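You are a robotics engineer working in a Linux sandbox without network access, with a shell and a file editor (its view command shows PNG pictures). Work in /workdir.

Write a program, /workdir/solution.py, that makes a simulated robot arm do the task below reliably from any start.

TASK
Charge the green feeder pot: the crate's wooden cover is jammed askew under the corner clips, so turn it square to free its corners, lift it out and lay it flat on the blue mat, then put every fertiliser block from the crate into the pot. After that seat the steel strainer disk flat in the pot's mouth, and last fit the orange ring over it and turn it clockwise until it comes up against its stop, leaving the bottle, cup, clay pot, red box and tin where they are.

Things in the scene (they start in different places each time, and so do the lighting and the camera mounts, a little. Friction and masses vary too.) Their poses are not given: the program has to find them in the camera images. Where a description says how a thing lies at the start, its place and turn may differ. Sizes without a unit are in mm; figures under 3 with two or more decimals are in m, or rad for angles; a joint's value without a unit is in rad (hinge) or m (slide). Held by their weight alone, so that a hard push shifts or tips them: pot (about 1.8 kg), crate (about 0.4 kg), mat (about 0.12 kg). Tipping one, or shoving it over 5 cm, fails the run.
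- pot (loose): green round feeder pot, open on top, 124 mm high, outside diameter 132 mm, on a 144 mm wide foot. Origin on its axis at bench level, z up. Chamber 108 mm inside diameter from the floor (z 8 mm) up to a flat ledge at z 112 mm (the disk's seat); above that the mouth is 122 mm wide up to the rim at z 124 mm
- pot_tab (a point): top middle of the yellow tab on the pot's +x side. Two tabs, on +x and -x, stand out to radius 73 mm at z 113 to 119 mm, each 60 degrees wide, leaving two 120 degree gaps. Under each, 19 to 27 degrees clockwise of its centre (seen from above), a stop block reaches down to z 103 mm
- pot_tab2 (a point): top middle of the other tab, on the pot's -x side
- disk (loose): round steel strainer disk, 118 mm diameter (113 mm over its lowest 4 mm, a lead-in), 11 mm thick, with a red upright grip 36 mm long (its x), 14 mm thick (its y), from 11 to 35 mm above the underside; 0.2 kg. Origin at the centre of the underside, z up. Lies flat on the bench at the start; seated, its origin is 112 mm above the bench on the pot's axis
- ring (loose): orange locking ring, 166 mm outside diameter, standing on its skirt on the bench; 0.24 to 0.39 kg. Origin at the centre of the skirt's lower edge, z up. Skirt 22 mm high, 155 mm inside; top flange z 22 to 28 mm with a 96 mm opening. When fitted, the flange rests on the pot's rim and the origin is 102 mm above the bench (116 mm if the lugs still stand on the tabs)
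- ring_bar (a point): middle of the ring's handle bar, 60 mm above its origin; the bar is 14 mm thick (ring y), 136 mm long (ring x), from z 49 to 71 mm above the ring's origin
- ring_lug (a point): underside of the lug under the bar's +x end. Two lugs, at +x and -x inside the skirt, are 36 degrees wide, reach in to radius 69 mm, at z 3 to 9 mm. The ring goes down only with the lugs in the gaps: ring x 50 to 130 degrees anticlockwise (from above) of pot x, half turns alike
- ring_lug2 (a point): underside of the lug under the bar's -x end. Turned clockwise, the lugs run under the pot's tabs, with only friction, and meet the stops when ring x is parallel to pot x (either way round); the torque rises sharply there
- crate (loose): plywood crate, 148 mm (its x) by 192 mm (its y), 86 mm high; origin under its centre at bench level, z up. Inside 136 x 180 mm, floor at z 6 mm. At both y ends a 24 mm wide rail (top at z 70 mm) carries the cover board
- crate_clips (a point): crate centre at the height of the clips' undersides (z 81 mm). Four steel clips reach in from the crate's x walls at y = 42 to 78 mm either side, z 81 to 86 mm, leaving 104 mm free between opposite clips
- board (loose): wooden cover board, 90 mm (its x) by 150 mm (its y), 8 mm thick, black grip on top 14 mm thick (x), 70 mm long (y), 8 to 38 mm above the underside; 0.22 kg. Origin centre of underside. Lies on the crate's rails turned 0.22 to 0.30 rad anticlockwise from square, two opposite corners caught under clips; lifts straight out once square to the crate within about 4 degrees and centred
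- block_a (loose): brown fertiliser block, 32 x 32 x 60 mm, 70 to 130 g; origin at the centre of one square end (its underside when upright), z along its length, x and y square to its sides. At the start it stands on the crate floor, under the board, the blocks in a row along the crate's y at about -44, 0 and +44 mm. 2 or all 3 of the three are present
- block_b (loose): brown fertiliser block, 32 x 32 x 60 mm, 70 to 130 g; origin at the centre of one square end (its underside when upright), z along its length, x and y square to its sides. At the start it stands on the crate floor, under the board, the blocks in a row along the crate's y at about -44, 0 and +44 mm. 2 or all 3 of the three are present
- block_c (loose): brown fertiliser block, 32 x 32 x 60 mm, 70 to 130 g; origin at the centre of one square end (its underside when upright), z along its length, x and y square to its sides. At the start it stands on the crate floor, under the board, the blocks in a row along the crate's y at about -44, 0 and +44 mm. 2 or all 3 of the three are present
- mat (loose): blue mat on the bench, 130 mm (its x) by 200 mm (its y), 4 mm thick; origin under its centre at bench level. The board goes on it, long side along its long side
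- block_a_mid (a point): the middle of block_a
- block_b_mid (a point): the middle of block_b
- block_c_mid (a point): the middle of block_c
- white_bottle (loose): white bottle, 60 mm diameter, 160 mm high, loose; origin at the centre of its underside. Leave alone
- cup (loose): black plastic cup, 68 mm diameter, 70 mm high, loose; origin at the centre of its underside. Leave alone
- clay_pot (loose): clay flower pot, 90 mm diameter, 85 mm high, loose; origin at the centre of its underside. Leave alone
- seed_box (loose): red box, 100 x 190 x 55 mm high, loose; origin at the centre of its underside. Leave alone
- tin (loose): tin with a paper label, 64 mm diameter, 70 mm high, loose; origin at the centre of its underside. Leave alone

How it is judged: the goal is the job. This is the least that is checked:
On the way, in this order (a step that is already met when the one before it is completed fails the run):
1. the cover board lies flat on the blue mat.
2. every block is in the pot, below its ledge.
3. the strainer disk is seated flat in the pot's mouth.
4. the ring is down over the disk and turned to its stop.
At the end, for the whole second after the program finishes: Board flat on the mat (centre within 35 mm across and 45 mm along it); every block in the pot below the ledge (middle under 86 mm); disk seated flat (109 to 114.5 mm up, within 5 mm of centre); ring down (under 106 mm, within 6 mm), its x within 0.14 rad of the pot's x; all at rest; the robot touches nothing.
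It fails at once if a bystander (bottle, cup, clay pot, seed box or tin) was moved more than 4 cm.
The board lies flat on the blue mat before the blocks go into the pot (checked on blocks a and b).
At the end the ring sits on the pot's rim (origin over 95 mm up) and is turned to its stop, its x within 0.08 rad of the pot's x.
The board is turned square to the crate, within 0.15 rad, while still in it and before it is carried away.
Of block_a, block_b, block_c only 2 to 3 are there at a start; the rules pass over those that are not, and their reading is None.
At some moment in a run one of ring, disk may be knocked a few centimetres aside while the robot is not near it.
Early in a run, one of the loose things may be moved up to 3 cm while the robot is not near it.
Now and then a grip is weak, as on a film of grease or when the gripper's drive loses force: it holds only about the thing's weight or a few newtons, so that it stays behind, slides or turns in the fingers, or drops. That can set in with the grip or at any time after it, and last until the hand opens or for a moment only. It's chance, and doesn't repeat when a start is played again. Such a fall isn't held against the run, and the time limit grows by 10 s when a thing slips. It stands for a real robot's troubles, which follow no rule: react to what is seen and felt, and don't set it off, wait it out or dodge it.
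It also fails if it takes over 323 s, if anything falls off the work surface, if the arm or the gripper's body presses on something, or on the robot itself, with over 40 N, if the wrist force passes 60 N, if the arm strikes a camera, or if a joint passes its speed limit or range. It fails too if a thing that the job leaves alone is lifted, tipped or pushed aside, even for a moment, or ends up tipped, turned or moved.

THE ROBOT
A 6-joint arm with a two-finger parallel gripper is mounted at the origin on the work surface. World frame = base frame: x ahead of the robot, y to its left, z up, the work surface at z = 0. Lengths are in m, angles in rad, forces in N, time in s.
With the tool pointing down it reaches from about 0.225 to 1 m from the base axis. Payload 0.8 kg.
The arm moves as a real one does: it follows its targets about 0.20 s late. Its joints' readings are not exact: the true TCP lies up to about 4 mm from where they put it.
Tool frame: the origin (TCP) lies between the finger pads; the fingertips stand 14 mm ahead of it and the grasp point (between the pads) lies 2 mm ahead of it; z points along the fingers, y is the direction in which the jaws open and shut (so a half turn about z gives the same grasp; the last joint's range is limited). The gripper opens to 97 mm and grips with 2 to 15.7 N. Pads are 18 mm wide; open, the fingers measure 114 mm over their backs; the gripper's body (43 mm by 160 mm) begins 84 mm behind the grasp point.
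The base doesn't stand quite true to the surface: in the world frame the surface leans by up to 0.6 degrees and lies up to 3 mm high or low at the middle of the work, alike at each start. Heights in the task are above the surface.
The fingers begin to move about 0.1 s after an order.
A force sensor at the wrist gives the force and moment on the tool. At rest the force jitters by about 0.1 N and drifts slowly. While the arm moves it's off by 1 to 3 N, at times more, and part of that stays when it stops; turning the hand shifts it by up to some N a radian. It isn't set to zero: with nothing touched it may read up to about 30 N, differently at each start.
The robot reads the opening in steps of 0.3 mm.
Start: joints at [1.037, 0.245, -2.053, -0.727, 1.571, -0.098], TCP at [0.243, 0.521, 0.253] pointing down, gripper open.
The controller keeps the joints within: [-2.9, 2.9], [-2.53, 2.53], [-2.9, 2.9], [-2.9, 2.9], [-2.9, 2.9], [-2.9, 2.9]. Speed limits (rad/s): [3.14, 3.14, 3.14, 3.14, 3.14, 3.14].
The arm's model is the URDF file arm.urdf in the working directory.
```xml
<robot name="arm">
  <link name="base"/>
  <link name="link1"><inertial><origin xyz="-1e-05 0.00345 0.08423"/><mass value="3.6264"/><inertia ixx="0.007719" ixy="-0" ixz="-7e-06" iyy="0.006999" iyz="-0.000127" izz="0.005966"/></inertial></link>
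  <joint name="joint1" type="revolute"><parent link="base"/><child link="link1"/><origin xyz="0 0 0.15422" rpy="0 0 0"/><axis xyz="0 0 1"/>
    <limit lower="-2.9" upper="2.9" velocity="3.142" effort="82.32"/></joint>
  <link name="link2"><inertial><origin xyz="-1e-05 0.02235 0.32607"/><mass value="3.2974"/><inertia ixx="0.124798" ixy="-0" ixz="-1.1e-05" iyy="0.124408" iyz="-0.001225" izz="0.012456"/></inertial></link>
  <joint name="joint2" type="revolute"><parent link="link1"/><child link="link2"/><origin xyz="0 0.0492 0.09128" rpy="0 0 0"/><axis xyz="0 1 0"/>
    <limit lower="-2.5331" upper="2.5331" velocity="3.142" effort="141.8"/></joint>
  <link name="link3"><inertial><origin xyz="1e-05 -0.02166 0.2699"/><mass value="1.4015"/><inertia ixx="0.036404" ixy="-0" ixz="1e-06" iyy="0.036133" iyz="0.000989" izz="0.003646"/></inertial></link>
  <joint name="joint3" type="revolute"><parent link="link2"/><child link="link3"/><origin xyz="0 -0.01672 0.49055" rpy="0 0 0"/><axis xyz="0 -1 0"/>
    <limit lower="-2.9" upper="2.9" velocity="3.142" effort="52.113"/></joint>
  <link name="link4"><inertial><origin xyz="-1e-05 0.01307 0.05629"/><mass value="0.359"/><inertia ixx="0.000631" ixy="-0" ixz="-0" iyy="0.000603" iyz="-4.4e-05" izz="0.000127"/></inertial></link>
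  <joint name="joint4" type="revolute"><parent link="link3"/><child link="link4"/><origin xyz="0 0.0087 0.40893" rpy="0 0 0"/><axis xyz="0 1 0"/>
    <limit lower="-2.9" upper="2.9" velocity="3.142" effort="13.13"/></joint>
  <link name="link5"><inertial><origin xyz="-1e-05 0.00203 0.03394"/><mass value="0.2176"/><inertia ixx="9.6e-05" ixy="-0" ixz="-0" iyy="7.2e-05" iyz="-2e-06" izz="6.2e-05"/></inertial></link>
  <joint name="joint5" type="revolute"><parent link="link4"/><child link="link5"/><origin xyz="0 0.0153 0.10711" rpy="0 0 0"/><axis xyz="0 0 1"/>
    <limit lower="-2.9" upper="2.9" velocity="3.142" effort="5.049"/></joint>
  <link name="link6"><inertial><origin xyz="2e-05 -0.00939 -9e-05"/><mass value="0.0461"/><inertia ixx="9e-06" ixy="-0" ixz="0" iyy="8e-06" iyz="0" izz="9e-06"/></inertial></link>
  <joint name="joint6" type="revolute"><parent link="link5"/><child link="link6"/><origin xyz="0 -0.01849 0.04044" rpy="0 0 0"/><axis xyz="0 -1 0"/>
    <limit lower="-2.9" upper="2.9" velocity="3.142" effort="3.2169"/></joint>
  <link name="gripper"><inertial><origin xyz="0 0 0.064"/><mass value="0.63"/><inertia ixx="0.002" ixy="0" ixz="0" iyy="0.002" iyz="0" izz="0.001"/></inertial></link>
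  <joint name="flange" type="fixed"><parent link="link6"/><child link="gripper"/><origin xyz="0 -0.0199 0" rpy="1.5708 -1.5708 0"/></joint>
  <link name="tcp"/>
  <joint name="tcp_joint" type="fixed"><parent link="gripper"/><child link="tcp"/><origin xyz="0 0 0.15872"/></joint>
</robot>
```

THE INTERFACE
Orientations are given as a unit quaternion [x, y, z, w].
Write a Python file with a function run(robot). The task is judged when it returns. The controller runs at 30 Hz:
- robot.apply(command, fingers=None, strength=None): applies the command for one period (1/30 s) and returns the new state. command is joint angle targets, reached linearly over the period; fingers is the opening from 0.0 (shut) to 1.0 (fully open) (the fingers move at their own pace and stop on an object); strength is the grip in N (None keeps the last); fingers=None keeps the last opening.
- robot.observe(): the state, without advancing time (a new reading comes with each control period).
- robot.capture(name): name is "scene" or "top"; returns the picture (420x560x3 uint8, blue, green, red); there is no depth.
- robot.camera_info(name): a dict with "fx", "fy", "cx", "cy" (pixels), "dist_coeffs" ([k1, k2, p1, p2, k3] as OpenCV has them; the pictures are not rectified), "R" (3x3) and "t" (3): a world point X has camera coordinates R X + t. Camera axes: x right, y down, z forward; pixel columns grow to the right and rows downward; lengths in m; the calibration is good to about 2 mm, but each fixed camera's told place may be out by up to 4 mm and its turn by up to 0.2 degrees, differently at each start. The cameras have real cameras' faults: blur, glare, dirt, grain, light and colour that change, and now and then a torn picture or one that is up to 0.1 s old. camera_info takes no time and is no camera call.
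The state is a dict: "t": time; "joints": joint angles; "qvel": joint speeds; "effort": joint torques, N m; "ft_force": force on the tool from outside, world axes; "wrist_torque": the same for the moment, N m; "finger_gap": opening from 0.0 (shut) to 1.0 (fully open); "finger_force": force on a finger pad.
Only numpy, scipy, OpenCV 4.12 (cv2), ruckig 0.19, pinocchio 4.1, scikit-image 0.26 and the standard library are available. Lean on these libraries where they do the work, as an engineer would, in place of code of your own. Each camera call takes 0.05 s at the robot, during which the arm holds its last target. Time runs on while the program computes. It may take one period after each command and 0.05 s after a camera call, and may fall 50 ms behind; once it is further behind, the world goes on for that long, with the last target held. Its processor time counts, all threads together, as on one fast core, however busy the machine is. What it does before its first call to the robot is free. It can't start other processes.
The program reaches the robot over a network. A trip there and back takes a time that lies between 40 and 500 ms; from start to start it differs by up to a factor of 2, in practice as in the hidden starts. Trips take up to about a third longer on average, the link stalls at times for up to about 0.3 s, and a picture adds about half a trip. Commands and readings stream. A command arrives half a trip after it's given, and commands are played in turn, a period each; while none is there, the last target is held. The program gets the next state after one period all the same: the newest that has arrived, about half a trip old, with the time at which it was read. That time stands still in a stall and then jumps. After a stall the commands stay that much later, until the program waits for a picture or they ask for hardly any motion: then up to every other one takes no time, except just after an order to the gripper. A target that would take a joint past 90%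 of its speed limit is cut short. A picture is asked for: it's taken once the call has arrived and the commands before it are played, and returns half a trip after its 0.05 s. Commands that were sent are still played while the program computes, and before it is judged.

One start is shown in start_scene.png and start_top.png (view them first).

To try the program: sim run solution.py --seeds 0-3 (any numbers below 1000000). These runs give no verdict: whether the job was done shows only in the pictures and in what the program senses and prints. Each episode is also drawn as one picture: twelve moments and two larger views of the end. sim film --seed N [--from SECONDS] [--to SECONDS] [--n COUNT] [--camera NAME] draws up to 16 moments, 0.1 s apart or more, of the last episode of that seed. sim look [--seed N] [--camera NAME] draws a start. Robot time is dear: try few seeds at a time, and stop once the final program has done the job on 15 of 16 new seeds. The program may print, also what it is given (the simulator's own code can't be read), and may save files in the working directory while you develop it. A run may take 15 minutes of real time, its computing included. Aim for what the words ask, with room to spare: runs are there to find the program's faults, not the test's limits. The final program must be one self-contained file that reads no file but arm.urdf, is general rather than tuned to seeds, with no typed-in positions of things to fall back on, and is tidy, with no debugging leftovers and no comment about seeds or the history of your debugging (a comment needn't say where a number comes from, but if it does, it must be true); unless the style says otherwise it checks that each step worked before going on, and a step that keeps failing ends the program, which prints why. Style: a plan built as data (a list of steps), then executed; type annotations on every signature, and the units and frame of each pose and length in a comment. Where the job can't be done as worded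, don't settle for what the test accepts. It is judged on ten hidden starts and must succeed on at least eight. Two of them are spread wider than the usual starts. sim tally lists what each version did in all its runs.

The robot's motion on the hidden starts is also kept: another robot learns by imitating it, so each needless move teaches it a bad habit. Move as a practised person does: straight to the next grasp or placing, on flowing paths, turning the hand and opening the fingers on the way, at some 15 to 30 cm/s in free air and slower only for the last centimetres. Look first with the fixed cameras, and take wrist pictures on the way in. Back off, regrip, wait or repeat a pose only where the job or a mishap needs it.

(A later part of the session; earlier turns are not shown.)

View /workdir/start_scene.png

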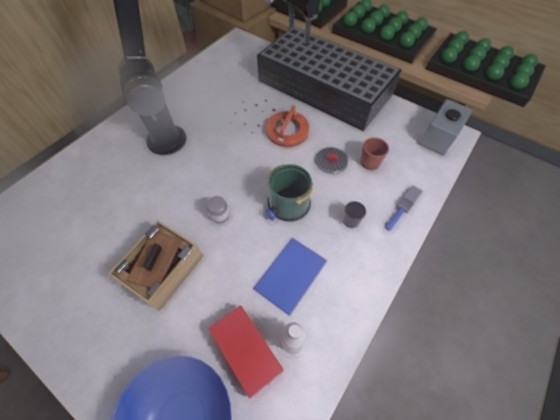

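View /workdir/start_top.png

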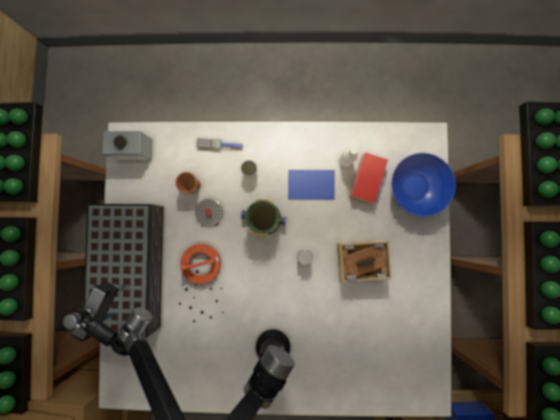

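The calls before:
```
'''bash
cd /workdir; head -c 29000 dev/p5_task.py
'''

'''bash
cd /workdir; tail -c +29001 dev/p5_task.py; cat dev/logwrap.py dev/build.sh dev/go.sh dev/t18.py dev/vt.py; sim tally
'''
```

```text
# --------------------------------------------------------------------------------- handling

CLEAR_HEIGHT = 0.17  # m: the hand and its load cross the bench above the tallest thing on it
FINGERTIPS = 0.012   # m below the grasp point
FINGER = 0.0085      # m, thickness
SENSOR = 0.161       # m above the grasp point
CREEP = 0.007        # m/s: slow enough to stop the bare fingers on a hard surface


@dataclass(frozen=True)
class Grasp:
    """How a thing is taken."""
    hand: Array     # the hand's pose in the thing's frame
    width: float    # m between the pads when it is held
    opening: float  # m between the pads on the way in and out


GRASPS = {
    "board": Grasp(pose(z=0.027, yaw=np.pi / 2), 0.014, 0.044),
    "block": Grasp(pose(z=0.046), 0.032, 0.06),
    "lying block": Grasp(pose(z=0.02), 0.032, 0.06),
    "disk": Grasp(pose(z=0.029), 0.014, 0.054),
    "ring": Grasp(pose(z=0.066), 0.014, 0.05),
}


class Blocks:
    """What is known of the fertiliser blocks."""

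    def __init__(self) -> None:
        self.row: dict[float, Body] = {}  # those standing in the crate, by their place (m along its y)
        self.seen: dict[float, list[float]] = {y: [] for y in ROW}  # each place's contrasts so far
        self.cleared: set[float] = set()  # places that are done with
        self.taken_from: Optional[float] = None  # the place of the one in the hand
        self.contrast = 0.0               # rad of hue between a block and the plywood
        self.left: Optional[int] = None   # how many are not in the pot yet
        self.count = 0                    # how many there are
        self.in_pot: list[Body] = []
        self.bearing: Optional[float] = None  # rad, world: from the pot's axis to the first spot in it
        self.disturbed = False            # one has slipped, so they may not be where they were put
        self.lost_at = pose()             # world frame: the hand's pose at that moment
        self.earlier: list[View] = []     # pictures from before it


class Job:
    """The robot, what it knows of the scene, and the moves that all steps share."""

    def __init__(self, robot: Any) -> None:
        self.arm = Arm(robot)
        self.scene = Scene(self.arm)
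        self.blocks = Blocks()
        self.fixtures = np.zeros((0, 3))  # m, world frame: points under tall dark things
        self.load: Optional[Body] = None  # the thing last taken
        self.grip = pose()                # the hand's pose in that thing's frame
        self.unloaded = 0.0               # N: the upward force read before it was taken
        self.aim = pose()                 # m, world frame: correction learnt from catching on the pot
        self.slid = False                 # the load has shifted in the fingers
        self.finished: set[str] = set()   # what only touch can confirm: "disk", "ring", "clear"

    def holds(self, name: str) -> bool:
        """Whether the thing is in the fingers."""
        return self.arm.held_width is not None and self.load.name.endswith(name)

    def load_at(self, hand: Array) -> Array:
        """The held thing's pose with the hand at the given pose (world frame)."""
        return compose(hand, relative(self.grip, pose()))

    def hand_for(self, p: Array, grip: Optional[Array] = None, period: float = np.pi, turn: float = 0.0) -> Array:
        """The hand's pose for a thing at pose p, or at p turned by whole periods (rad).

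        `grip` is the hand's pose in the thing's frame, by default the present one; the wrist is
        left room to turn by `turn` (rad) afterwards.
        """
        grip = self.grip if grip is None else grip
        hand = compose(p, grip)
        return compose(p + pose(yaw=self.arm.reachable_yaw(hand, period, turn) - hand[YAW]), grip)

    def grasp_pose(self, body: Body, grasp: Grasp, turn: float = 0.0) -> Array:
        """The hand's pose (world frame) for a grasp, with the jaws the handier way round."""
        hand = compose(body.pose, grasp.hand)
        hand[YAW] = self.arm.reachable_yaw(hand, np.pi, turn)
        return hand

    def rise(self, z: float) -> None:
        """Goes straight up to the world height z (m), unless the hand is that high already."""
        if self.arm.goal[Z] < z:
            self.arm.move(at_height(self.arm.goal, z), FREE)

    def cross_to(self, hand: Array, opening: Optional[float] = None) -> None:
        """Rises clear of everything and heads for the spot above a hand pose, turning on the way."""
        arm = self.arm
        cruise = max(hand[Z], CLEAR_HEIGHT + (FINGERTIPS if arm.held_width is None else self.grip[Z]))
        if apart(arm.goal, hand) < 0.02 and abs(arm.goal[YAW] - hand[YAW]) < 0.3 and arm.goal[Z] < cruise:
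            cruise = max(hand[Z], arm.goal[Z])
        self.rise(cruise)
        arm.opening = opening or arm.opening
        arm.move(at_height(hand, cruise), FREE)

    def hover(self, hand: Array, opening: float, settle: float = 0.0) -> None:
        """Brings the open hand to 5 cm above a grasp pose, and takes a look after `settle` (s)."""
        above = hand + pose(z=0.05)
        self.cross_to(above, opening)
        self.arm.move(above, FREE, stop=True)
        self.arm.wait(settle)
        self.scene.look()

    def take(self, body: Body, grasp: Grasp, hand: Array, careful: bool = False) -> None:
        """Goes down to a hand pose and grips the body, taking a look while the fingers close."""
        arm = self.arm
        arm.opening = grasp.opening
        if careful:
            arm.move(compose(hand, pose(z=0.06)), NEAR)
            arm.move(compose(hand, pose(z=0.038)), CLOSE, stop=True)
            arm.wait(0.4)
        self.unloaded = arm.wrench(8)[Z]
        touched = arm.pressing(1.5 if careful else 6.0)
        arm.move(compose(hand, pose(z=0.008)), CREEP if careful else NEAR, touched)
        arm.move(hand, CREEP if careful else CLOSE, touched, stop=True)
        arm.wait(0.1)
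        arm.opening = 0.0
        arm.wait(0.1)
        self.scene.look()
        arm.await_fingers()
        DBG(arm, 'took', body.name, arm.gap, arm.state["finger_force"])
        if abs(arm.gap - grasp.width) > 0.004:
            raise Mishap(f"the fingers missed the {body.name}")
        arm.held_width, arm.gripped_at = grasp.width, arm.goal
        # The jaws centre and square the thing; where they hold it along the pads is as reached.
        self.load, self.grip = body, relative(body.pose, arm.actual)
        quarters = round(self.grip[YAW] / (np.pi / 2))
        self.grip[YAW], self.grip[X if quarters % 2 else Y] = quarters * np.pi / 2, 0.0
        body.pose = self.load_at(arm.actual)

    def ease_up(self, limit: float) -> None:
        """Lifts the load slowly at first, and puts it back if it pulls with over `limit` (N)."""
        arm, start = self.arm, self.arm.goal
        try:
            arm.move(start + pose(z=0.026), CLOSE, lambda: arm.wrench(3)[Z] < self.unloaded - limit)
        except Contact:
            arm.move(start, CLOSE, stop=True)
            arm.held_width = None
            raise Mishap(f"the {self.load.name} is caught") from None

    def set_down(self, hand: Array, speed: float, early: float = 0.022) -> None:
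        """Lowers the load to a hand pose, or until it stands on something up to `early` (m) above."""
        arm = self.arm
        touched = arm.pressing(5.0 if speed > CLOSE else 2.0)
        try:
            arm.move(hand + pose(z=0.01), speed, touched)
            arm.move(hand, min(speed, CLOSE), touched, stop=True)
            arm.wait(0.1, touched)
        except Contact:
            DBG(arm, 'contact', arm.actual - hand)
            if arm.actual[Z] > hand[Z] + early:
                raise
            arm.wait(0.3)

    def let_go(self, opening: float) -> None:
        """Opens the fingers to `opening` (m), taking a look while they move."""
        self.load.pose = self.load_at(self.arm.goal)
        self.arm.held_width, self.arm.opening = None, opening
        self.arm.wait(0.15)
        self.scene.look()

    def back_off(self) -> None:
        """Frees the fingers and lifts the empty hand clear."""
        arm = self.arm
        if arm.opening == 0.0:
            arm.opening = max(arm.gap + 0.008, 0.03)
            arm.wait(0.3)
        self.rise(CLEAR_HEIGHT + FINGERTIPS + 0.02)

    def step_aside(self) -> None:
        """Swings the arm out of both cameras' way and takes a look."""
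        hand = self.arm.goal
        bearing = np.arctan2(hand[Y], hand[X])
        swing = 0.7 if bearing < 0.6 else -0.9
        self.rise(CLEAR_HEIGHT + 0.05)
        aside = pose(0.45 * np.cos(bearing + swing), 0.45 * np.sin(bearing + swing), self.arm.goal[Z], hand[YAW] + swing)
        self.arm.move(aside, FREE, stop=True)
        self.arm.wait(0.25)
        self.scene.look()

    def find_again(self, name: str) -> None:
        """After a mishap, finds the board, disk or ring; the arm steps aside only if it has moved."""
        scene, last, lost_at = self.scene, self.scene[name], self.arm.goal
        self.back_off()
        self.arm.move(self.arm.goal, FREE, stop=True)
        self.arm.wait(0.25)
        scene.look()
        score, found = scene.measure(name, last, LEVEL)
        if rests_flat(scene.things[name]) and score > LEAST_LIKENESS[name] + 0.15 and apart(found, last) < MOVED:
            scene.things[name].pose = found
        else:
            self.step_aside()
            scene.search(name, lost_at)


def rests_flat(body: Body) -> bool:
    """Whether a thing's height and lean are known from what it lies on, not just from sight."""
    return lean(body.pose) < 0.01 and min(abs(height_of(body.pose) - rest) for rest in RESTS[body.name]) < 0.002


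def survey(job: Job) -> None:
    """Finds all the things while the arm is still out of the way."""
    scene = job.scene
    scene.look(calibrate=False)
    for name in ("pot", "mat", "crate"):
        scene.find(name)
    scene.refit("board", compose(scene["crate"], pose(z=RAILS, yaw=0.26)), LEVEL)
    for name in ("pot", "mat", "crate"):
        scene.tie_views(name)
    scene.find("ring")
    scene.tie_views("ring")
    scene.find("disk")
    job.fixtures = scene.fixtures()


def surveyed(job: Job) -> bool:
    """Whether all the things were found."""
    return "disk" in job.scene.things


def forget(job: Job) -> None:
    """Drops what a failed survey found."""
    job.scene.things.clear()


# ------------------------------------------------------------------------------------ board

def board_in_crate(job: Job) -> bool:
    """Whether the board lies on the crate's rails, below the clips."""
    board = relative(job.scene["crate"], job.scene["board"])
    return abs(board[X]) < 0.025 and abs(board[Y]) < 0.025 and board[Z] < RAILS + 0.008


def take_board(job: Job) -> None:
    """Grips the board; in the crate, the closing jaws also centre it between the clips."""
    scene, board, grasp = job.scene, job.scene.things["board"], GRASPS["board"]
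    job.hover(job.grasp_pose(board, grasp), grasp.opening, settle=0.25)
    if board_in_crate(job):
        in_crate = relative(scene["crate"], board.pose)
        board.pose = compose(scene.track("crate"), in_crate)
        centred = relative(scene["crate"], scene.track("board")) * (0, 1, 1, 1, 1, 1)
        board.pose = compose(scene["crate"], centred)
    elif rests_flat(board):
        scene.track("board")
    job.take(board, grasp, job.grasp_pose(board, grasp), careful=not rests_flat(board))
    scene.refresh("mat")


def square_board(job: Job) -> None:
    """Turns the board on its rails until it is square to the crate."""
    arm, scene = job.arm, job.scene
    if not job.holds("board"):
        take_board(job)
    askew = wrap(scene["board"][YAW] - scene["crate"][YAW], np.pi)
    arm.move(arm.goal - pose(yaw=askew), CLOSE, stop=True, turn_rate=0.7)
    if arm.gap > arm.held_width + 0.002:
        arm.held_width = None
        raise Mishap("the board did not turn with the hand")
    job.load.pose = job.load_at(arm.goal)


def board_is_free(job: Job) -> bool:
    """Whether the board is held square to the crate, or is out of it."""
    askew = wrap(job.scene["board"][YAW] - job.scene["crate"][YAW], np.pi)
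    return not board_in_crate(job) or job.holds("board") and abs(askew) < 0.03


def lay_board(job: Job) -> None:
    """Lifts the board out between the clips and lays it on the mat."""
    scene = job.scene
    if not job.holds("board"):
        take_board(job)
    if board_in_crate(job) and apart(job.arm.goal, job.arm.gripped_at) < 0.01:
        job.ease_up(5.0)
    hand = job.hand_for(above_bench(scene["mat"], MAT_TOP + 0.001))
    job.cross_to(hand)
    job.set_down(hand, FREE, early=0.1)
    job.let_go(GRASPS["board"].opening)
    scene.refit("board", scene["board"], ANYHOW)
    scene.track("mat")
    if not board_on_mat(job):
        raise Mishap("the board does not lie well on the mat")


def board_on_mat(job: Job) -> bool:
    """Whether the board lies flat on the mat, long side along long side."""
    board = relative(job.scene["mat"], job.scene["board"])
    return (not job.holds("board") and abs(board[X]) < 0.02 and abs(board[Y]) < 0.025
            and abs(wrap(board[YAW], np.pi)) < 0.2 and board[Z] < MAT_TOP + 0.012 and lean(job.scene["board"]) < 0.15)


def recover_board(job: Job) -> None:
    """Finds the board again if it is out of the hand."""
    if not job.holds("board"):
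        job.find_again("board")


# ----------------------------------------------------------------------------------- blocks

ROW = (0.044, 0.0, -0.044)  # m along the crate's y: where blocks stand at the start
SPOT_RADIUS = 0.029         # m from the pot's axis to each of three spots on its floor
BLOCK_LENGTH = 0.06         # m
LOWEST_IN_POT = 0.047       # m above the bench: the grasp point with the gripper's body 7 mm over the rim


def count_blocks(job: Job, afresh: bool = False) -> None:
    """Finds the blocks that stand in their places in the crate; those seen before stay unless `afresh`."""
    scene, blocks = job.scene, job.blocks
    scene.refresh("crate")
    places = {y: compose(scene["crate"], pose(y=y, z=CRATE_FLOOR, yaw=np.pi / 2)) for y in ROW}
    contrasts = {y: block_contrast(scene, p) for y, p in places.items()}
    DBG(None, 'hues', list(contrasts.values()))
    for y, contrast in contrasts.items():
        blocks.seen[y] = [contrast] if afresh or blocks.left is None else blocks.seen[y] + [contrast]
    if blocks.left is None:  # at least two are there, which shows what a block looks like in this light
        blocks.contrast = float(np.mean(sorted(contrasts.values())[1:]))
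        if blocks.contrast < 0.08:
            raise Mishap("cannot see the blocks")
    least = (0.55 if afresh else 0.36) * blocks.contrast
    blocks.row = {y: Body("block", places[y]) for y in ROW if y not in blocks.cleared
                  and (y in blocks.row and not afresh or np.mean(blocks.seen[y]) > least)}
    blocks.left = max(blocks.left or 0, len(blocks.row))
    blocks.count = max(blocks.count, blocks.left + len(blocks.in_pot))


def finger_points(hand: Array, opening: float) -> Array:
    """World points (m) that cover both fingers, seen from above, at the given opening (m)."""
    offset = np.array([0.0, (opening + FINGER) / 2, 0.0])
    finger = patch(0.009, FINGER / 2, 4)
    return placed(np.vstack([finger + offset, finger - offset]), hand)


def stray_grasp(job: Job, block: Body, neighbours: Sequence[Body]) -> Grasp:
    """The grasp of a fallen block that keeps the fingers clearest of walls and other blocks."""
    crate, usual = job.scene.things["crate"], GRASPS[block.name]
    length = 2 * block.shape.corners[:, X].max()
    shifts = (0.0, 0.008, -0.008, 0.016, -0.016) if length > 0.05 else (0.0, 0.006, -0.006)
    options = [Grasp(usual.hand + pose(x=x), usual.width, usual.width + 0.02) for x in shifts]
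    options += [Grasp(usual.hand + pose(y=y, yaw=np.pi / 2), length, length + 0.02) for y in (0.0, 0.006, -0.006)]

    def room(grasp: Grasp) -> float:
        hand = compose(block.pose, grasp.hand)
        points = finger_points(hand, grasp.opening)
        gaps = [0.005] + [other.clearance(points) for other in neighbours]
        if crate.clearance(block.pose[None, :3]) < 0:
            x, y, _ = np.abs((points - crate.pose[:3]) @ rotation(crate.pose)).T
            gaps += [0.068 - x.max(), 0.066 - y.max(), np.maximum(0.052 - x, 0.042 - y).min()]
        else:
            gaps += [crate.clearance(points), Body("hand", hand).clearance(job.scene["pot"][None, :3]) - 0.075]
        return min(gaps)

    return max(options, key=room)


def take_block(job: Job) -> None:
    """Takes the next block from the row or, when none stands there, one that has fallen."""
    scene, blocks = job.scene, job.blocks
    if blocks.row:
        y, block = next(iter(blocks.row.items()))
        others = scene.others("") + [other for other in blocks.row.values() if other is not block]
        spread = (0.006, 0.006, 0, 0.15, 0, 0) if blocks.disturbed else (0.002, 0.002, 0, 0, 0, 0)
        place, block.pose = block.pose, fit(scene.views, block, spread, others, rough=blocks.disturbed)
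        grasp, careful = GRASPS["block"], apart(place, block.pose) > 0.007
    else:
        y, strays = None, find_strays(job)
        if not strays:
            return
        block = min(strays, key=lambda stray: stray.name != "block")  # standing ones go in first
        grasp, careful = stray_grasp(job, block, [other for other in strays if other is not block]), True
    hand = job.grasp_pose(block, grasp)
    job.cross_to(hand, grasp.opening)
    blocks.row.pop(y, None)
    blocks.cleared.add(y)
    blocks.taken_from = None
    job.take(block, grasp, hand, careful)
    blocks.taken_from = y
    if not blocks.disturbed:
        blocks.earlier = scene.views
    scene.refresh("pot")


def find_strays(job: Job) -> list[Body]:
    """The fallen blocks outside the pot; those that fell into it are noted as done."""
    scene, blocks = job.scene, job.blocks
    job.step_aside()
    found = loose_blocks(scene, blocks.earlier or scene.views, blocks.contrast, blocks.in_pot + list(blocks.row.values()),
                         blocks.lost_at)
    for block in found[:blocks.left - len(blocks.row)]:
        if apart(block.pose, scene["pot"]) < 0.06:
            blocks.in_pot.append(block)
            blocks.left -= 1
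    strays = [block for block in found if apart(block.pose, scene["pot"]) >= 0.06][:blocks.left - len(blocks.row)]
    if not strays and blocks.left > len(blocks.row):
        over_pot = apart(blocks.lost_at, scene["pot"]) < 0.07
        miscounted = not blocks.disturbed and blocks.count > 2
        if not (over_pot or miscounted):
            raise Mishap("cannot find a fallen block")
        blocks.left -= 1
    return strays


def spot_in_pot(job: Job) -> Array:
    """The pose (world frame) at which to leave the held block, clear of those in the pot."""
    pot, blocks = job.scene["pot"], job.blocks
    if blocks.bearing is None:
        blocks.bearing = job.load.pose[YAW]
    upright = job.load.name == "block"
    local = pose(x=SPOT_RADIUS) if upright else pose(x=0.018, yaw=np.pi / 2)
    turns = np.radians([0, 120, 240, 60, 180, 300, 30, 90, 150, 210, 270, 330])
    spots = [compose(above_bench(pose(*pot[:3], blocks.bearing + turn), POT_FLOOR + 0.0015), local) for turn in turns]
    standing = [block for block in blocks.in_pot if block.name == "block"]

    def room(spot: Array, others: Sequence[Body]) -> float:
        points = np.vstack([placed(patch(*job.load.shape.corners[:, :2].max(axis=0)), spot),
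                            finger_points(compose(spot, job.grip), job.arm.held_width + 0.008)])
        return min([0.001] + [other.clearance(points) for other in others])

    spot = max(spots, key=lambda spot: (room(spot, standing), room(spot, blocks.in_pot)))
    if not upright and room(spot, standing) < 0 and len(standing) > 1:  # no room: it goes across two tops
        a, b = standing[0].pose, standing[1].pose
        spot = above_bench(pose(*(a + b)[:3] / 2, np.arctan2(b[Y] - a[Y], b[X] - a[X])), POT_FLOOR + BLOCK_LENGTH + 0.002)
    return spot


def put_block(job: Job) -> None:
    """Carries the held block into the pot and leaves it there."""
    arm, scene, blocks = job.arm, job.scene, job.blocks
    spot = spot_in_pot(job)
    hand = job.hand_for(spot)
    hand[Z] = max(hand[Z], above_bench(hand, LOWEST_IN_POT)[Z])
    over_tops = at_height(hand, max(hand[Z], above_bench(hand, POT_FLOOR + BLOCK_LENGTH + 0.015)[Z] + job.grip[Z]))
    job.cross_to(hand + 0.25 * pose(*(scene["pot"] - spot)[:2]))
    known = len(blocks.in_pot) == blocks.count - blocks.left and all(
        abs(apart(block.pose, scene["pot"]) - SPOT_RADIUS) < 0.004 and block.name == "block" for block in blocks.in_pot)
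    try:
        arm.move(over_tops, NEAR, arm.pressing(5.0))
        if known and job.load.name == "block":
            job.set_down(hand, NEAR)
        else:  # a block may end up on a lying one, but not upright on an upright one
            arm.move(over_tops, NEAR, stop=True)
            arm.wait(0.3)
            job.set_down(hand, 0.02, early=0.04 if job.load.name == "block" else 0.047)
    except Contact:
        blocks.bearing += np.radians(40)
        raise
    job.let_go(arm.held_width + 0.008)
    blocks.in_pot.append(job.load)
    blocks.left -= 1


def move_blocks(job: Job) -> None:
    """Stands the blocks in the pot one by one, a third of a turn apart."""
    blocks = job.blocks
    if blocks.left is None:
        count_blocks(job)
    while blocks.left:
        if not job.holds("block"):
            take_block(job)
        if job.holds("block"):
            put_block(job)
            count_blocks(job)


def blocks_in_pot(job: Job) -> bool:
    """Whether every block has gone into the pot."""
    return job.blocks.left == 0


def recover_blocks(job: Job) -> None:
    """Lifts a block that is still held; otherwise looks at what stands in the crate and in the pot."""
    blocks = job.blocks
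    if job.holds("block"):
        job.rise(CLEAR_HEIGHT + job.grip[Z])
        return
    if job.load.name.endswith("block") and all(job.load is not block for block in blocks.in_pot):
        blocks.disturbed = True
        blocks.cleared.discard(blocks.taken_from)
    if job.arm.opening == 0.0:
        blocks.lost_at = job.arm.actual
    job.back_off()
    job.step_aside()
    count_blocks(job, afresh=True)
    if blocks.row and blocks.left > len(blocks.row) and apart(blocks.lost_at, job.scene["pot"]) < 0.15:
        find_strays(job)


# ---------------------------------------------------------------------------- disk and ring

ENTRY_ANGLE = np.radians(72)  # ring x from pot x when its lugs go down through the gaps
OVERTURN = 0.2                # rad past the stop's seen angle within which it must be felt


def disk_grasp(job: Job) -> Grasp:
    """The disk's grasp, shifted across the jaws if the gripper's body would meet something tall.

    The nearer finger then slides the disk out from beside it.
    """
    usual = GRASPS["disk"]
    tall = np.vstack([job.fixtures, placed(np.c_[arc(0.073), np.zeros(24)], job.scene["pot"])])
    options = [Grasp(usual.hand + pose(y=y), usual.width, usual.opening + 2 * abs(y))
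               for y in (0.0, 0.007, -0.007, 0.014, -0.014, 0.021, -0.021)]
    if height_of(job.scene["disk"]) > 0.06:
        return usual
    return max(options, key=lambda grasp: min(0.006, Body("hand", compose(job.scene["disk"], grasp.hand)).clearance(tall)))


def fetch(job: Job, name: str, yaw: Optional[float] = None) -> None:
    """Takes the disk or the ring, after a last look in case it has been knocked aside."""
    scene, body = job.scene, job.scene.things[name]
    if rests_flat(body):
        scene.refresh(name)
    hand = job.grasp_pose(body, GRASPS[name]) if name == "disk" else ring_grasp_pose(job)
    flat, before, clearer = rests_flat(body), body.pose, scene.views
    in_plain_sight = max(scene.in_sight(body)) > 0.9
    job.hover(hand, GRASPS[name].opening)
    if flat and apart(scene.track(name), before) < MOVED and in_plain_sight:
        body.pose = fit(clearer, Body(name, before), LEVEL, scene.others(name))
    grasp = disk_grasp(job) if name == "disk" else GRASPS[name]
    hand = compose(body.pose, grasp.hand)
    hand[YAW] = job.arm.goal[YAW] + wrap(hand[YAW] - job.arm.goal[YAW], np.pi)
    if apart(hand, job.arm.goal) > 0.005 or abs(hand[YAW] - job.arm.goal[YAW]) > 0.15:
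        job.arm.opening = grasp.opening
        job.arm.move(hand + pose(z=0.045), NEAR, stop=True)
    job.take(body, grasp, hand, careful=not flat)
    job.aim, job.slid = pose(), False
    if apart(body.pose, scene["pot"]) > 0.13:
        scene.refresh("pot")


def ring_grasp_pose(job: Job) -> Array:
    """The hand's pose (world frame) on the ring's bar, the way round that takes least turning in all."""
    arm, scene = job.arm, job.scene
    if ring_down(job):
        return job.grasp_pose(scene.things["ring"], GRASPS["ring"], -angle_to_stop(job) - OVERTURN)
    hand = compose(scene["ring"], GRASPS["ring"].hand)
    entries = wrist_yaws(scene["pot"] + pose(yaw=ENTRY_ANGLE), np.pi, -ENTRY_ANGLE - OVERTURN)
    hand[YAW] = min(wrist_yaws(hand, np.pi, 0.0), key=lambda yaw: abs(yaw - arm.goal[YAW]) + 1.1 * np.abs(entries - yaw).min())
    return hand


def measure_over_pot(job: Job, hand: Array) -> None:
    """Stops at a hand pose above the pot and measures how the load really sits in the fingers."""
    arm, scene, name = job.arm, job.scene, job.load.name
    # Stopping a little short spares the base joint a reversal, which its friction makes inexact.
    sideways = np.array([-hand[Y], hand[X]]) / np.hypot(hand[X], hand[Y])
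    short = hand + pose(*(0.006 * sideways * np.sign(sideways @ (arm.goal - hand)[:2])))
    job.cross_to(short)
    arm.move(short, NEAR, stop=True)
    arm.wait(0.25)
    scene.look(calibrate=False)
    arm.watch(None)
    expected, others = Body(name, job.load_at(arm.actual)), scene.others(name)
    # From above the hand hides most of the disk, and what shows is too plain to tell a lean by.
    views, tilt = (scene.views[1:], 0.0) if name == "disk" else (scene.views, 0.08)
    seen = fit(views, expected, (0.0015, 0.0015, 0.012, 0, tilt, tilt), others, rough=True)
    shift = seen - expected.pose
    DBG(None, 'any', shift * 1000)
    if not -0.004 < shift[Z] < (0.004 if job.slid else np.inf) or np.linalg.norm(shift[TILT]) > 0.06:
        job.slid = True
        seen = fit(views, Body(name, seen), (0.002, 0.002, 0.005, 0, tilt, tilt), others)
    else:
        seen = fit(views, expected, (0.002, 0.002, 0, 0, 0, 0), others)
    DBG(None, 'lev', (seen - expected.pose) * 1000, relative(expected.pose, seen)[:2] * 1000, 'raw', *[relative(expected.pose, fit([v], expected, (.01, .01, 0, 0, 0, 0), others))[:2] * 1000 for v in scene.views])
    job.grip = relative(seen, arm.actual)


def insert(job: Job, seat: Array, edge: float, period: float, turn: float = 0.0) -> float:
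    """Lowers the held thing to the pose `seat`; returns how much higher (m) it came to a stand.

    It could catch on the pot from `edge` (m) above the seat. If it does, the moment tells on which
    side, and the next try is aimed to clear that.
    """
    arm = job.arm
    measure_over_pot(job, job.hand_for(seat, None, period, turn) + pose(z=edge + 0.033))
    hand = job.hand_for(seat + job.aim, None, period, turn)
    arm.move(hand + pose(z=edge + 0.012), 0.06)
    free, touched = arm.wrench(8), arm.pressing(1.6)
    try:
        arm.move(hand + pose(z=edge + 0.003), 0.025, touched)
        arm.move(hand + pose(z=edge - 0.004), 0.009, touched)
        arm.move(hand, 0.025, touched, stop=True)
        arm.wait(0.2, touched)
    except Contact:
        short = arm.goal[Z] - hand[Z]
        arm.wait(0.2)
        force, moment = np.split(arm.wrench(5) - free, 2)
        DBG(arm, 'contact', short, force, moment)
        if short < min(edge - 0.002, 0.009):
            return short
        depth = SENSOR + job.grip[Z]
        side = np.array([-moment[Y] - depth * force[X], moment[X] - depth * force[Y]])  # lever arm times force
        if np.linalg.norm(side) > 0.02 * abs(force[Z]):
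            # The disk goes inside the rim and must move off that side; the ring goes round it.
            job.aim[:2] += (0.002 if job.load.name == "ring" else -0.002) * side / np.linalg.norm(side)
        job.slid = True
        raise Mishap(f"the {job.load.name} caught on the pot") from None
    return 0.0


def feel_disk(job: Job) -> None:
    """Touches the top of the disk's grip with the shut fingers, to learn how high it lies on the pot."""
    arm, disk = job.arm, job.scene.things["disk"]
    tip_to_origin = FINGERTIPS + 0.035
    hand = above_bench(job.grasp_pose(disk, GRASPS["disk"]), POT_RIM + tip_to_origin + 0.005)
    job.cross_to(hand)
    arm.move(hand, NEAR, stop=True)
    arm.opening = 0.002
    arm.wait(0.6)
    try:
        arm.move(above_bench(ha
```

```text
nd, DISK_SEAT + tip_to_origin - 0.004), 0.005, arm.pressing(1.5), stop=True)
        raise Mishap("the disk is not where it was seen")
    except Contact:
        height = height_of(arm.goal) - tip_to_origin
    DBG(None, 'felt', height)
    arm.move(hand, NEAR, stop=True)
    disk.pose = above_bench(disk.pose, height)
    if height < DISK_SEAT + 0.002:
        note_seated(job)


def note_seated(job: Job) -> None:
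    """Records that the disk lies on the ledge."""
    disk = job.scene.things["disk"]
    disk.pose = above_bench(pose(*job.scene["pot"][:3], disk.pose[YAW]), DISK_SEAT)
    job.finished.add("disk")


def seat_disk(job: Job) -> None:
    """Lays the disk on the ledge in the pot's mouth and checks that it lies there."""
    scene = job.scene
    if not job.holds("disk"):
        fetch(job, "disk")
    seat = above_bench(pose(*scene["pot"][:3], scene["disk"][YAW]), DISK_SEAT + 0.001)
    short = insert(job, seat, 0.007, np.pi / 8)
    job.let_go(GRASPS["disk"].opening)
    score, seen = scene.measure("disk", above_bench(scene["disk"], DISK_SEAT), LEVEL)
    DBG(None, 'rel', score, relative(scene["pot"], seen)[:2] * 1000)
    if apart(seen, seat) > 0.008:
        raise Mishap("the disk does not lie in the pot's mouth")
    if short > 0.0015 or job.slid:
        feel_disk(job)
    else:
        note_seated(job)


def disk_seated(job: Job) -> bool:
    """Whether the disk was felt to go down to the ledge and seen to lie there."""
    return "disk" in job.finished


def recover_disk(job: Job) -> None:
    """Finds the disk again if it is out of the hand."""
    if not job.holds("disk"):
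        job.find_again("disk")
        if apart(job.scene["disk"], job.scene["pot"]) < 0.045:
            feel_disk(job)


def lower_ring(job: Job) -> None:
    """Lowers the ring onto the pot's rim with its lugs in the gaps between the tabs."""
    scene = job.scene
    if not job.holds("ring"):
        fetch(job, "ring")
        if apart(scene["ring"], scene["pot"]) < 0.02:
            job.ease_up(9.0)
    seat = above_bench(scene["pot"] + pose(yaw=ENTRY_ANGLE), RING_SEAT + 0.0005)
    if insert(job, seat, 0.0185, np.pi, -ENTRY_ANGLE - OVERTURN) > 0.002:
        job.let_go(GRASPS["ring"].opening)
        raise Mishap("the ring has shifted in the fingers")
    job.load.pose = job.load_at(job.arm.goal)


def angle_to_stop(job: Job) -> float:
    """How far (rad) the ring has still to be turned clockwise."""
    return wrap(job.scene["ring"][YAW] - job.scene["pot"][YAW] - np.pi / 3, np.pi) + np.pi / 3


def ring_down(job: Job) -> bool:
    """Whether the ring's flange is on the pot's rim, with the lugs before their stops."""
    ring = job.scene["ring"]
    return (apart(ring, job.scene["pot"]) < 0.009 and height_of(ring) < RING_SEAT + 0.008 and lean(ring) < 0.09
            and angle_to_stop(job) > -0.12)


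def lock_ring(job: Job) -> None:
    """Turns the ring clockwise until its stop is felt, lets go and checks it."""
    arm, scene = job.arm, job.scene
    if not job.holds("ring"):
        fetch(job, "ring")
    ring, angle = job.load_at(arm.goal), angle_to_stop(job)

    def turned(by: float) -> Array:
        return compose(ring - pose(yaw=by), job.grip)

    def resisted(limit: float) -> Callable[[], bool]:
        before = arm.wrench(6)[5]
        return lambda: arm.wrench()[5] > before + limit or arm.gap > arm.held_width + 0.002

    felt = False
    try:
        jammed = resisted(0.45)
        for by in np.linspace(0, max(angle - 0.14, min(angle, 0.03)), 4)[1:]:
            arm.move(turned(by), CLOSE, jammed, turn_rate=0.9)
        arm.move(turned(angle + OVERTURN), CLOSE, resisted(0.15), stop=True, turn_rate=0.15)
    except Contact:
        felt = arm.gap < arm.held_width + 0.002
    DBG(arm, 'stop at', felt, wrap(job.load_at(arm.actual)[YAW] - scene["pot"][YAW], np.pi))
    job.let_go(GRASPS["ring"].opening)
    by_touch = angle_to_stop(job)
    scene.refit("ring", scene["ring"], ANYHOW)
    DBG(None, 'rel', relative(scene["pot"], scene["ring"]) * 1000, angle_to_stop(job))
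    if not (felt and ring_down(job) and abs(by_touch) < 0.09 and abs(angle_to_stop(job)) < 0.1):
        raise Mishap("the ring is not at its stop")
    job.finished.add("ring")


def ring_locked(job: Job) -> bool:
    """Whether the ring was felt to meet its stop and seen to stand there."""
    return "ring" in job.finished


def recover_ring(job: Job) -> None:
    """Finds the ring again if it is out of the hand."""
    if not job.holds("ring"):
        job.find_again("ring")


def withdraw(job: Job) -> None:
    """Lifts the open hand off the ring's bar."""
    job.arm.move(job.arm.goal + pose(z=0.06), NEAR, stop=True)
    job.arm.wait(0.2)


def hand_is_clear(job: Job) -> bool:
    """Whether the fingertips are above the ring's bar."""
    return job.arm.actual[Z] - FINGERTIPS > job.scene["ring"][Z] + 0.085


# ------------------------------------------------------------------------------------- plan

@dataclass(frozen=True)
class Step:
    """One step of the plan: what to do, how to tell that it is done, and what to do if it fails."""
    title: str
    act: Callable[[Job], None]
    done: Callable[[Job], bool]
    recover: Callable[[Job], None]
    tries: int = 6


PLAN = [
    Step("find the things", survey, surveyed, forget),
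    Step("turn the board square", square_board, board_is_free, recover_board),
    Step("lay the board on the mat", lay_board, board_on_mat, recover_board),
    Step("put the blocks into the pot", move_blocks, blocks_in_pot, recover_blocks, tries=9),
    Step("seat the disk", seat_disk, disk_seated, recover_disk),
    Step("lower the ring over it", lower_ring, ring_down, recover_ring),
    Step("turn the ring to its stop", lock_ring, ring_locked, recover_ring),
    Step("withdraw", withdraw, hand_is_clear, Job.back_off),
]


def run(robot: Any) -> None:
    """Works through the plan, always at its first step that is not done."""
    job = Job(robot)
    tries = dict.fromkeys(PLAN, 0)
    failed: Optional[Step] = None
    reason = "its check keeps failing"
    while step := failed or next((step for step in PLAN if not step.done(job)), None):
        if tries[step] >= step.tries:
            print(f"Stopped: could not {step.title}: {reason}.")
            return
        try:
            (step.recover if failed else step.act)(job)
            tries[step] += not failed
            failed = None
        except Mishap as mishap:
            tries[step] += 1
            failed, reason = step, str(mishap)
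            print(f"{job.arm.state['t']:.1f} s, {step.title}: {reason}")
    print("Done: the pot is charged and locked.")


# ---- development logging
import pickle as _pickle, time as _time
def DBG(arm, *a):
    print(f"{LOG.r.observe()['t']:.2f}", *[np.round(np.asarray(x,float), 4).tolist() if not isinstance(x, str) else x for x in a])
class _Log:
    def __init__(s, r): s.r=r; s.d={'info':{c:r.camera_info(c) for c in ('scene','top')},'shots':[],'log':[],'notes':[]}
    def apply(s,q,f=None,st=None):
        o=s.r.apply(q,f,st); s.d['log'].append((np.array(q),f,o)); return o
    def observe(s): return s.r.observe()
    def camera_info(s,c): return s.r.camera_info(c)
    def capture(s,c):
        im=s.r.capture(c); s.d['shots'].append((c,im,s.r.observe())); return im
_run=run
def run(robot):
    global LOG
    LOG=L=_Log(robot)
    try: _run(L)
    finally:
        k=int(abs(L.d['info']['top']['t'][0])*1e7); _pickle.dump(L.d,open(f'data/r_{k}.pkl','wb')); print('saved',k)
cd /workdir/dev; cat p0_head.py p1_shapes.py p2_vision.py p3_kin.py p4_job.py $(ls p5_*.py 2>/dev/null) logwrap.py > cur.py
#!/bin/bash
# go.sh program seeds prefix
cd /workdir; sim run $1 --seeds $2 > /tmp/g.txt; cat /tmp/g.txt | grep -v '^    saved'
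python - $3 <<'P'
import re,os,sys
for blk in re.split(r'(?m)^(?=seed \d+:)',open('/tmp/g.txt').read()):
    m=re.match(r'seed (\d+):.*?saved (\d+)',blk,re.S)
    if m: os.rename(f'data/r_{m[2]}.pkl',f'data/{sys.argv[1]}{m[1]}.pkl')
P
exec(open('/workdir/dev/vt.py').read())
for f,t in [('f10',68.8),('f11',61.1),('f11',72.6),('f11',93.4)]:
    sc,h=replay(f,t);sc.track('pot')
    if f=='f10': sc.track('ring')
    t0=time.process_time();p=sc.search('disk',sc['pot']);print(f,t,relative(sc['pot'],p),likeness(sc.views,sc.things['disk'],sc.others('disk')),time.process_time()-t0)
import sys,time,os; os.environ['OPENBLAS_NUM_THREADS']='1'; sys.path.insert(0,'/workdir/dev')
from util import *
exec(''.join(open(f'/workdir/dev/{f}.py').read() for f in ['p0_head','p1_shapes','p2_vision','p3_kin','p4_job']))
DBG=lambda *a:None
np.set_printoptions(precision=4,suppress=True,linewidth=200)
def views(d,k=0,blur=(.92,1.15)):
    out=[]
    for c,b in zip(('scene','top'),blur):
        cam=Camera(d['info'][c]);z=np.zeros((420,560),np.uint8);out.append(View(cam,balance(d['ims'][c][k],cam),z,z,b))
    return out
def show(vs,b,others=(),S=200):
    r=[]
    for v in vs:
        w=Window(v,b,others,4);w.equations(b.pose,np.eye(6)[:1]*.001,0.)
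        lab=w.draw(b.pose).reshape(w.rows*4,-1)
        im=cv2.resize(w.image*w.clear[...,None].clip(.5,1).astype(np.float32),None,fx=8,fy=8,interpolation=cv2.INTER_CUBIC)*190
        l=cv2.resize(lab,None,fx=2,fy=2,interpolation=cv2.INTER_NEAREST);e=(l!=np.roll(l,1,0))|(l!=np.roll(l,1,1))
        im[e]=(0,255,0);f=S/max(im.shape[:2]);im=cv2.resize(im,None,fx=f,fy=f,interpolation=cv2.INTER_AREA)
        o=np.zeros((S,S,3),np.uint8);o[:im.shape[0],:im.shape[1]]=im.clip(0,255)[:S,:S];r.append(o)
    return np.hstack(r)
def runviews(d,i,cams=None):
    c,im,st=d['shots'][i];cam=cams[c] if cams else Camera(d['info'][c])
    return View(cam,balance(im,cam),*robot_masks(cam,(420,560),st['joints'],st['finger_gap']*.097),.92 if c=='scene' else 1.15),hand_pose(st['joints'],0)


class _A: pass
def replay(f,upto):
    """scene after the survey, calibrated with all looks up to a time; its views are the last of them"""
    d=pickle.load(open(f'/workdir/data/{f}.pkl','rb'));a=_A();a.robot=_A();a.robot.camera_info=lambda c:d['info'][c];sc=Scene(a);sc.hist=[]
    for i in range(0,len(d['shots'])-1,2):
        if d['shots'][i+1][2]['t']>upto+.05: break
        (a,_),(b,h)=runviews(d,i,sc.cameras),runviews(d,i+1,sc.cameras);sc.views=[a,b];sc.hist.append((d['shots'][i+1][2],sc.views,h))
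        if i==0:
            for n in('pot','mat','crate'):sc.find(n)
            sc.refit("board", compose(sc["crate"], pose(z=RAILS, yaw=0.26)), LEVEL)
            for n in('pot','mat','crate'):sc.tie_views(n)
            sc.find('ring');sc.tie_views('ring');sc.find('disk')
        else:
            for k,v in enumerate(sc.views):
                st=d['shots'][i+k][2]
                if np.abs(st['qvel']).max()<.025: sc.sight_hand(v,Body('hand',hand_pose(st['joints'],0)))
    return sc,h
version 1, dev/grab.py: 2 runs, on seeds 0-1; peak wrist force 0 N, highest fall 0 mm, largest shift of a thing to be left alone 0 mm
version 2, dev/grab.py: 30 runs, on seeds 0-29; peak wrist force 0 N, highest fall 0 mm, largest shift of a thing to be left alone 0 mm
version 3, dev/explore.py: 1 runs, on seeds 7; peak wrist force 37 N, highest fall 0 mm, largest shift of a thing to be left alone 8 mm
version 4, dev/probe.py: 4 runs, on seeds 7,10,21,24; peak wrist force 242 N, highest fall 0 mm, largest shift of a thing to be left alone 0 mm
version 5, dev/probe.py: 1 runs, on seeds 7; peak wrist force 62 N, highest fall 0 mm, largest shift of a thing to be left alone 0 mm
version 6, dev/probe.py: 4 runs, on seeds 7,10,21,24; peak wrist force 51 N, highest fall 0 mm, largest shift of a thing to be left alone 0 mm
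version 7, dev/cur.py: 8 runs, on seeds 0-1,8-13; peak wrist force 16 N, highest fall 0 mm, largest shift of a thing to be left alone 0 mm
version 8, dev/cur.py: 1 runs, on seeds 1; peak wrist force 7 N, highest fall 0 mm, largest shift of a thing to be left alone 0 mm
version 9, dev/cur.py: 3 runs, on seeds 9-11; peak wrist force 7 N, highest fall 0 mm, largest shift of a thing to be left alone 0 mm
version 10, dev/cur.py: 3 runs, on seeds 9-11; peak wrist force 11 N, highest fall 0 mm, largest shift of a thing to be left alone 2 mm
version 11, dev/cur.py: 4 runs, on seeds 9-12; peak wrist force 62 N, highest fall 1 mm, largest shift of a thing to be left alone 4 mm
The program as it stands hasn't run.
```

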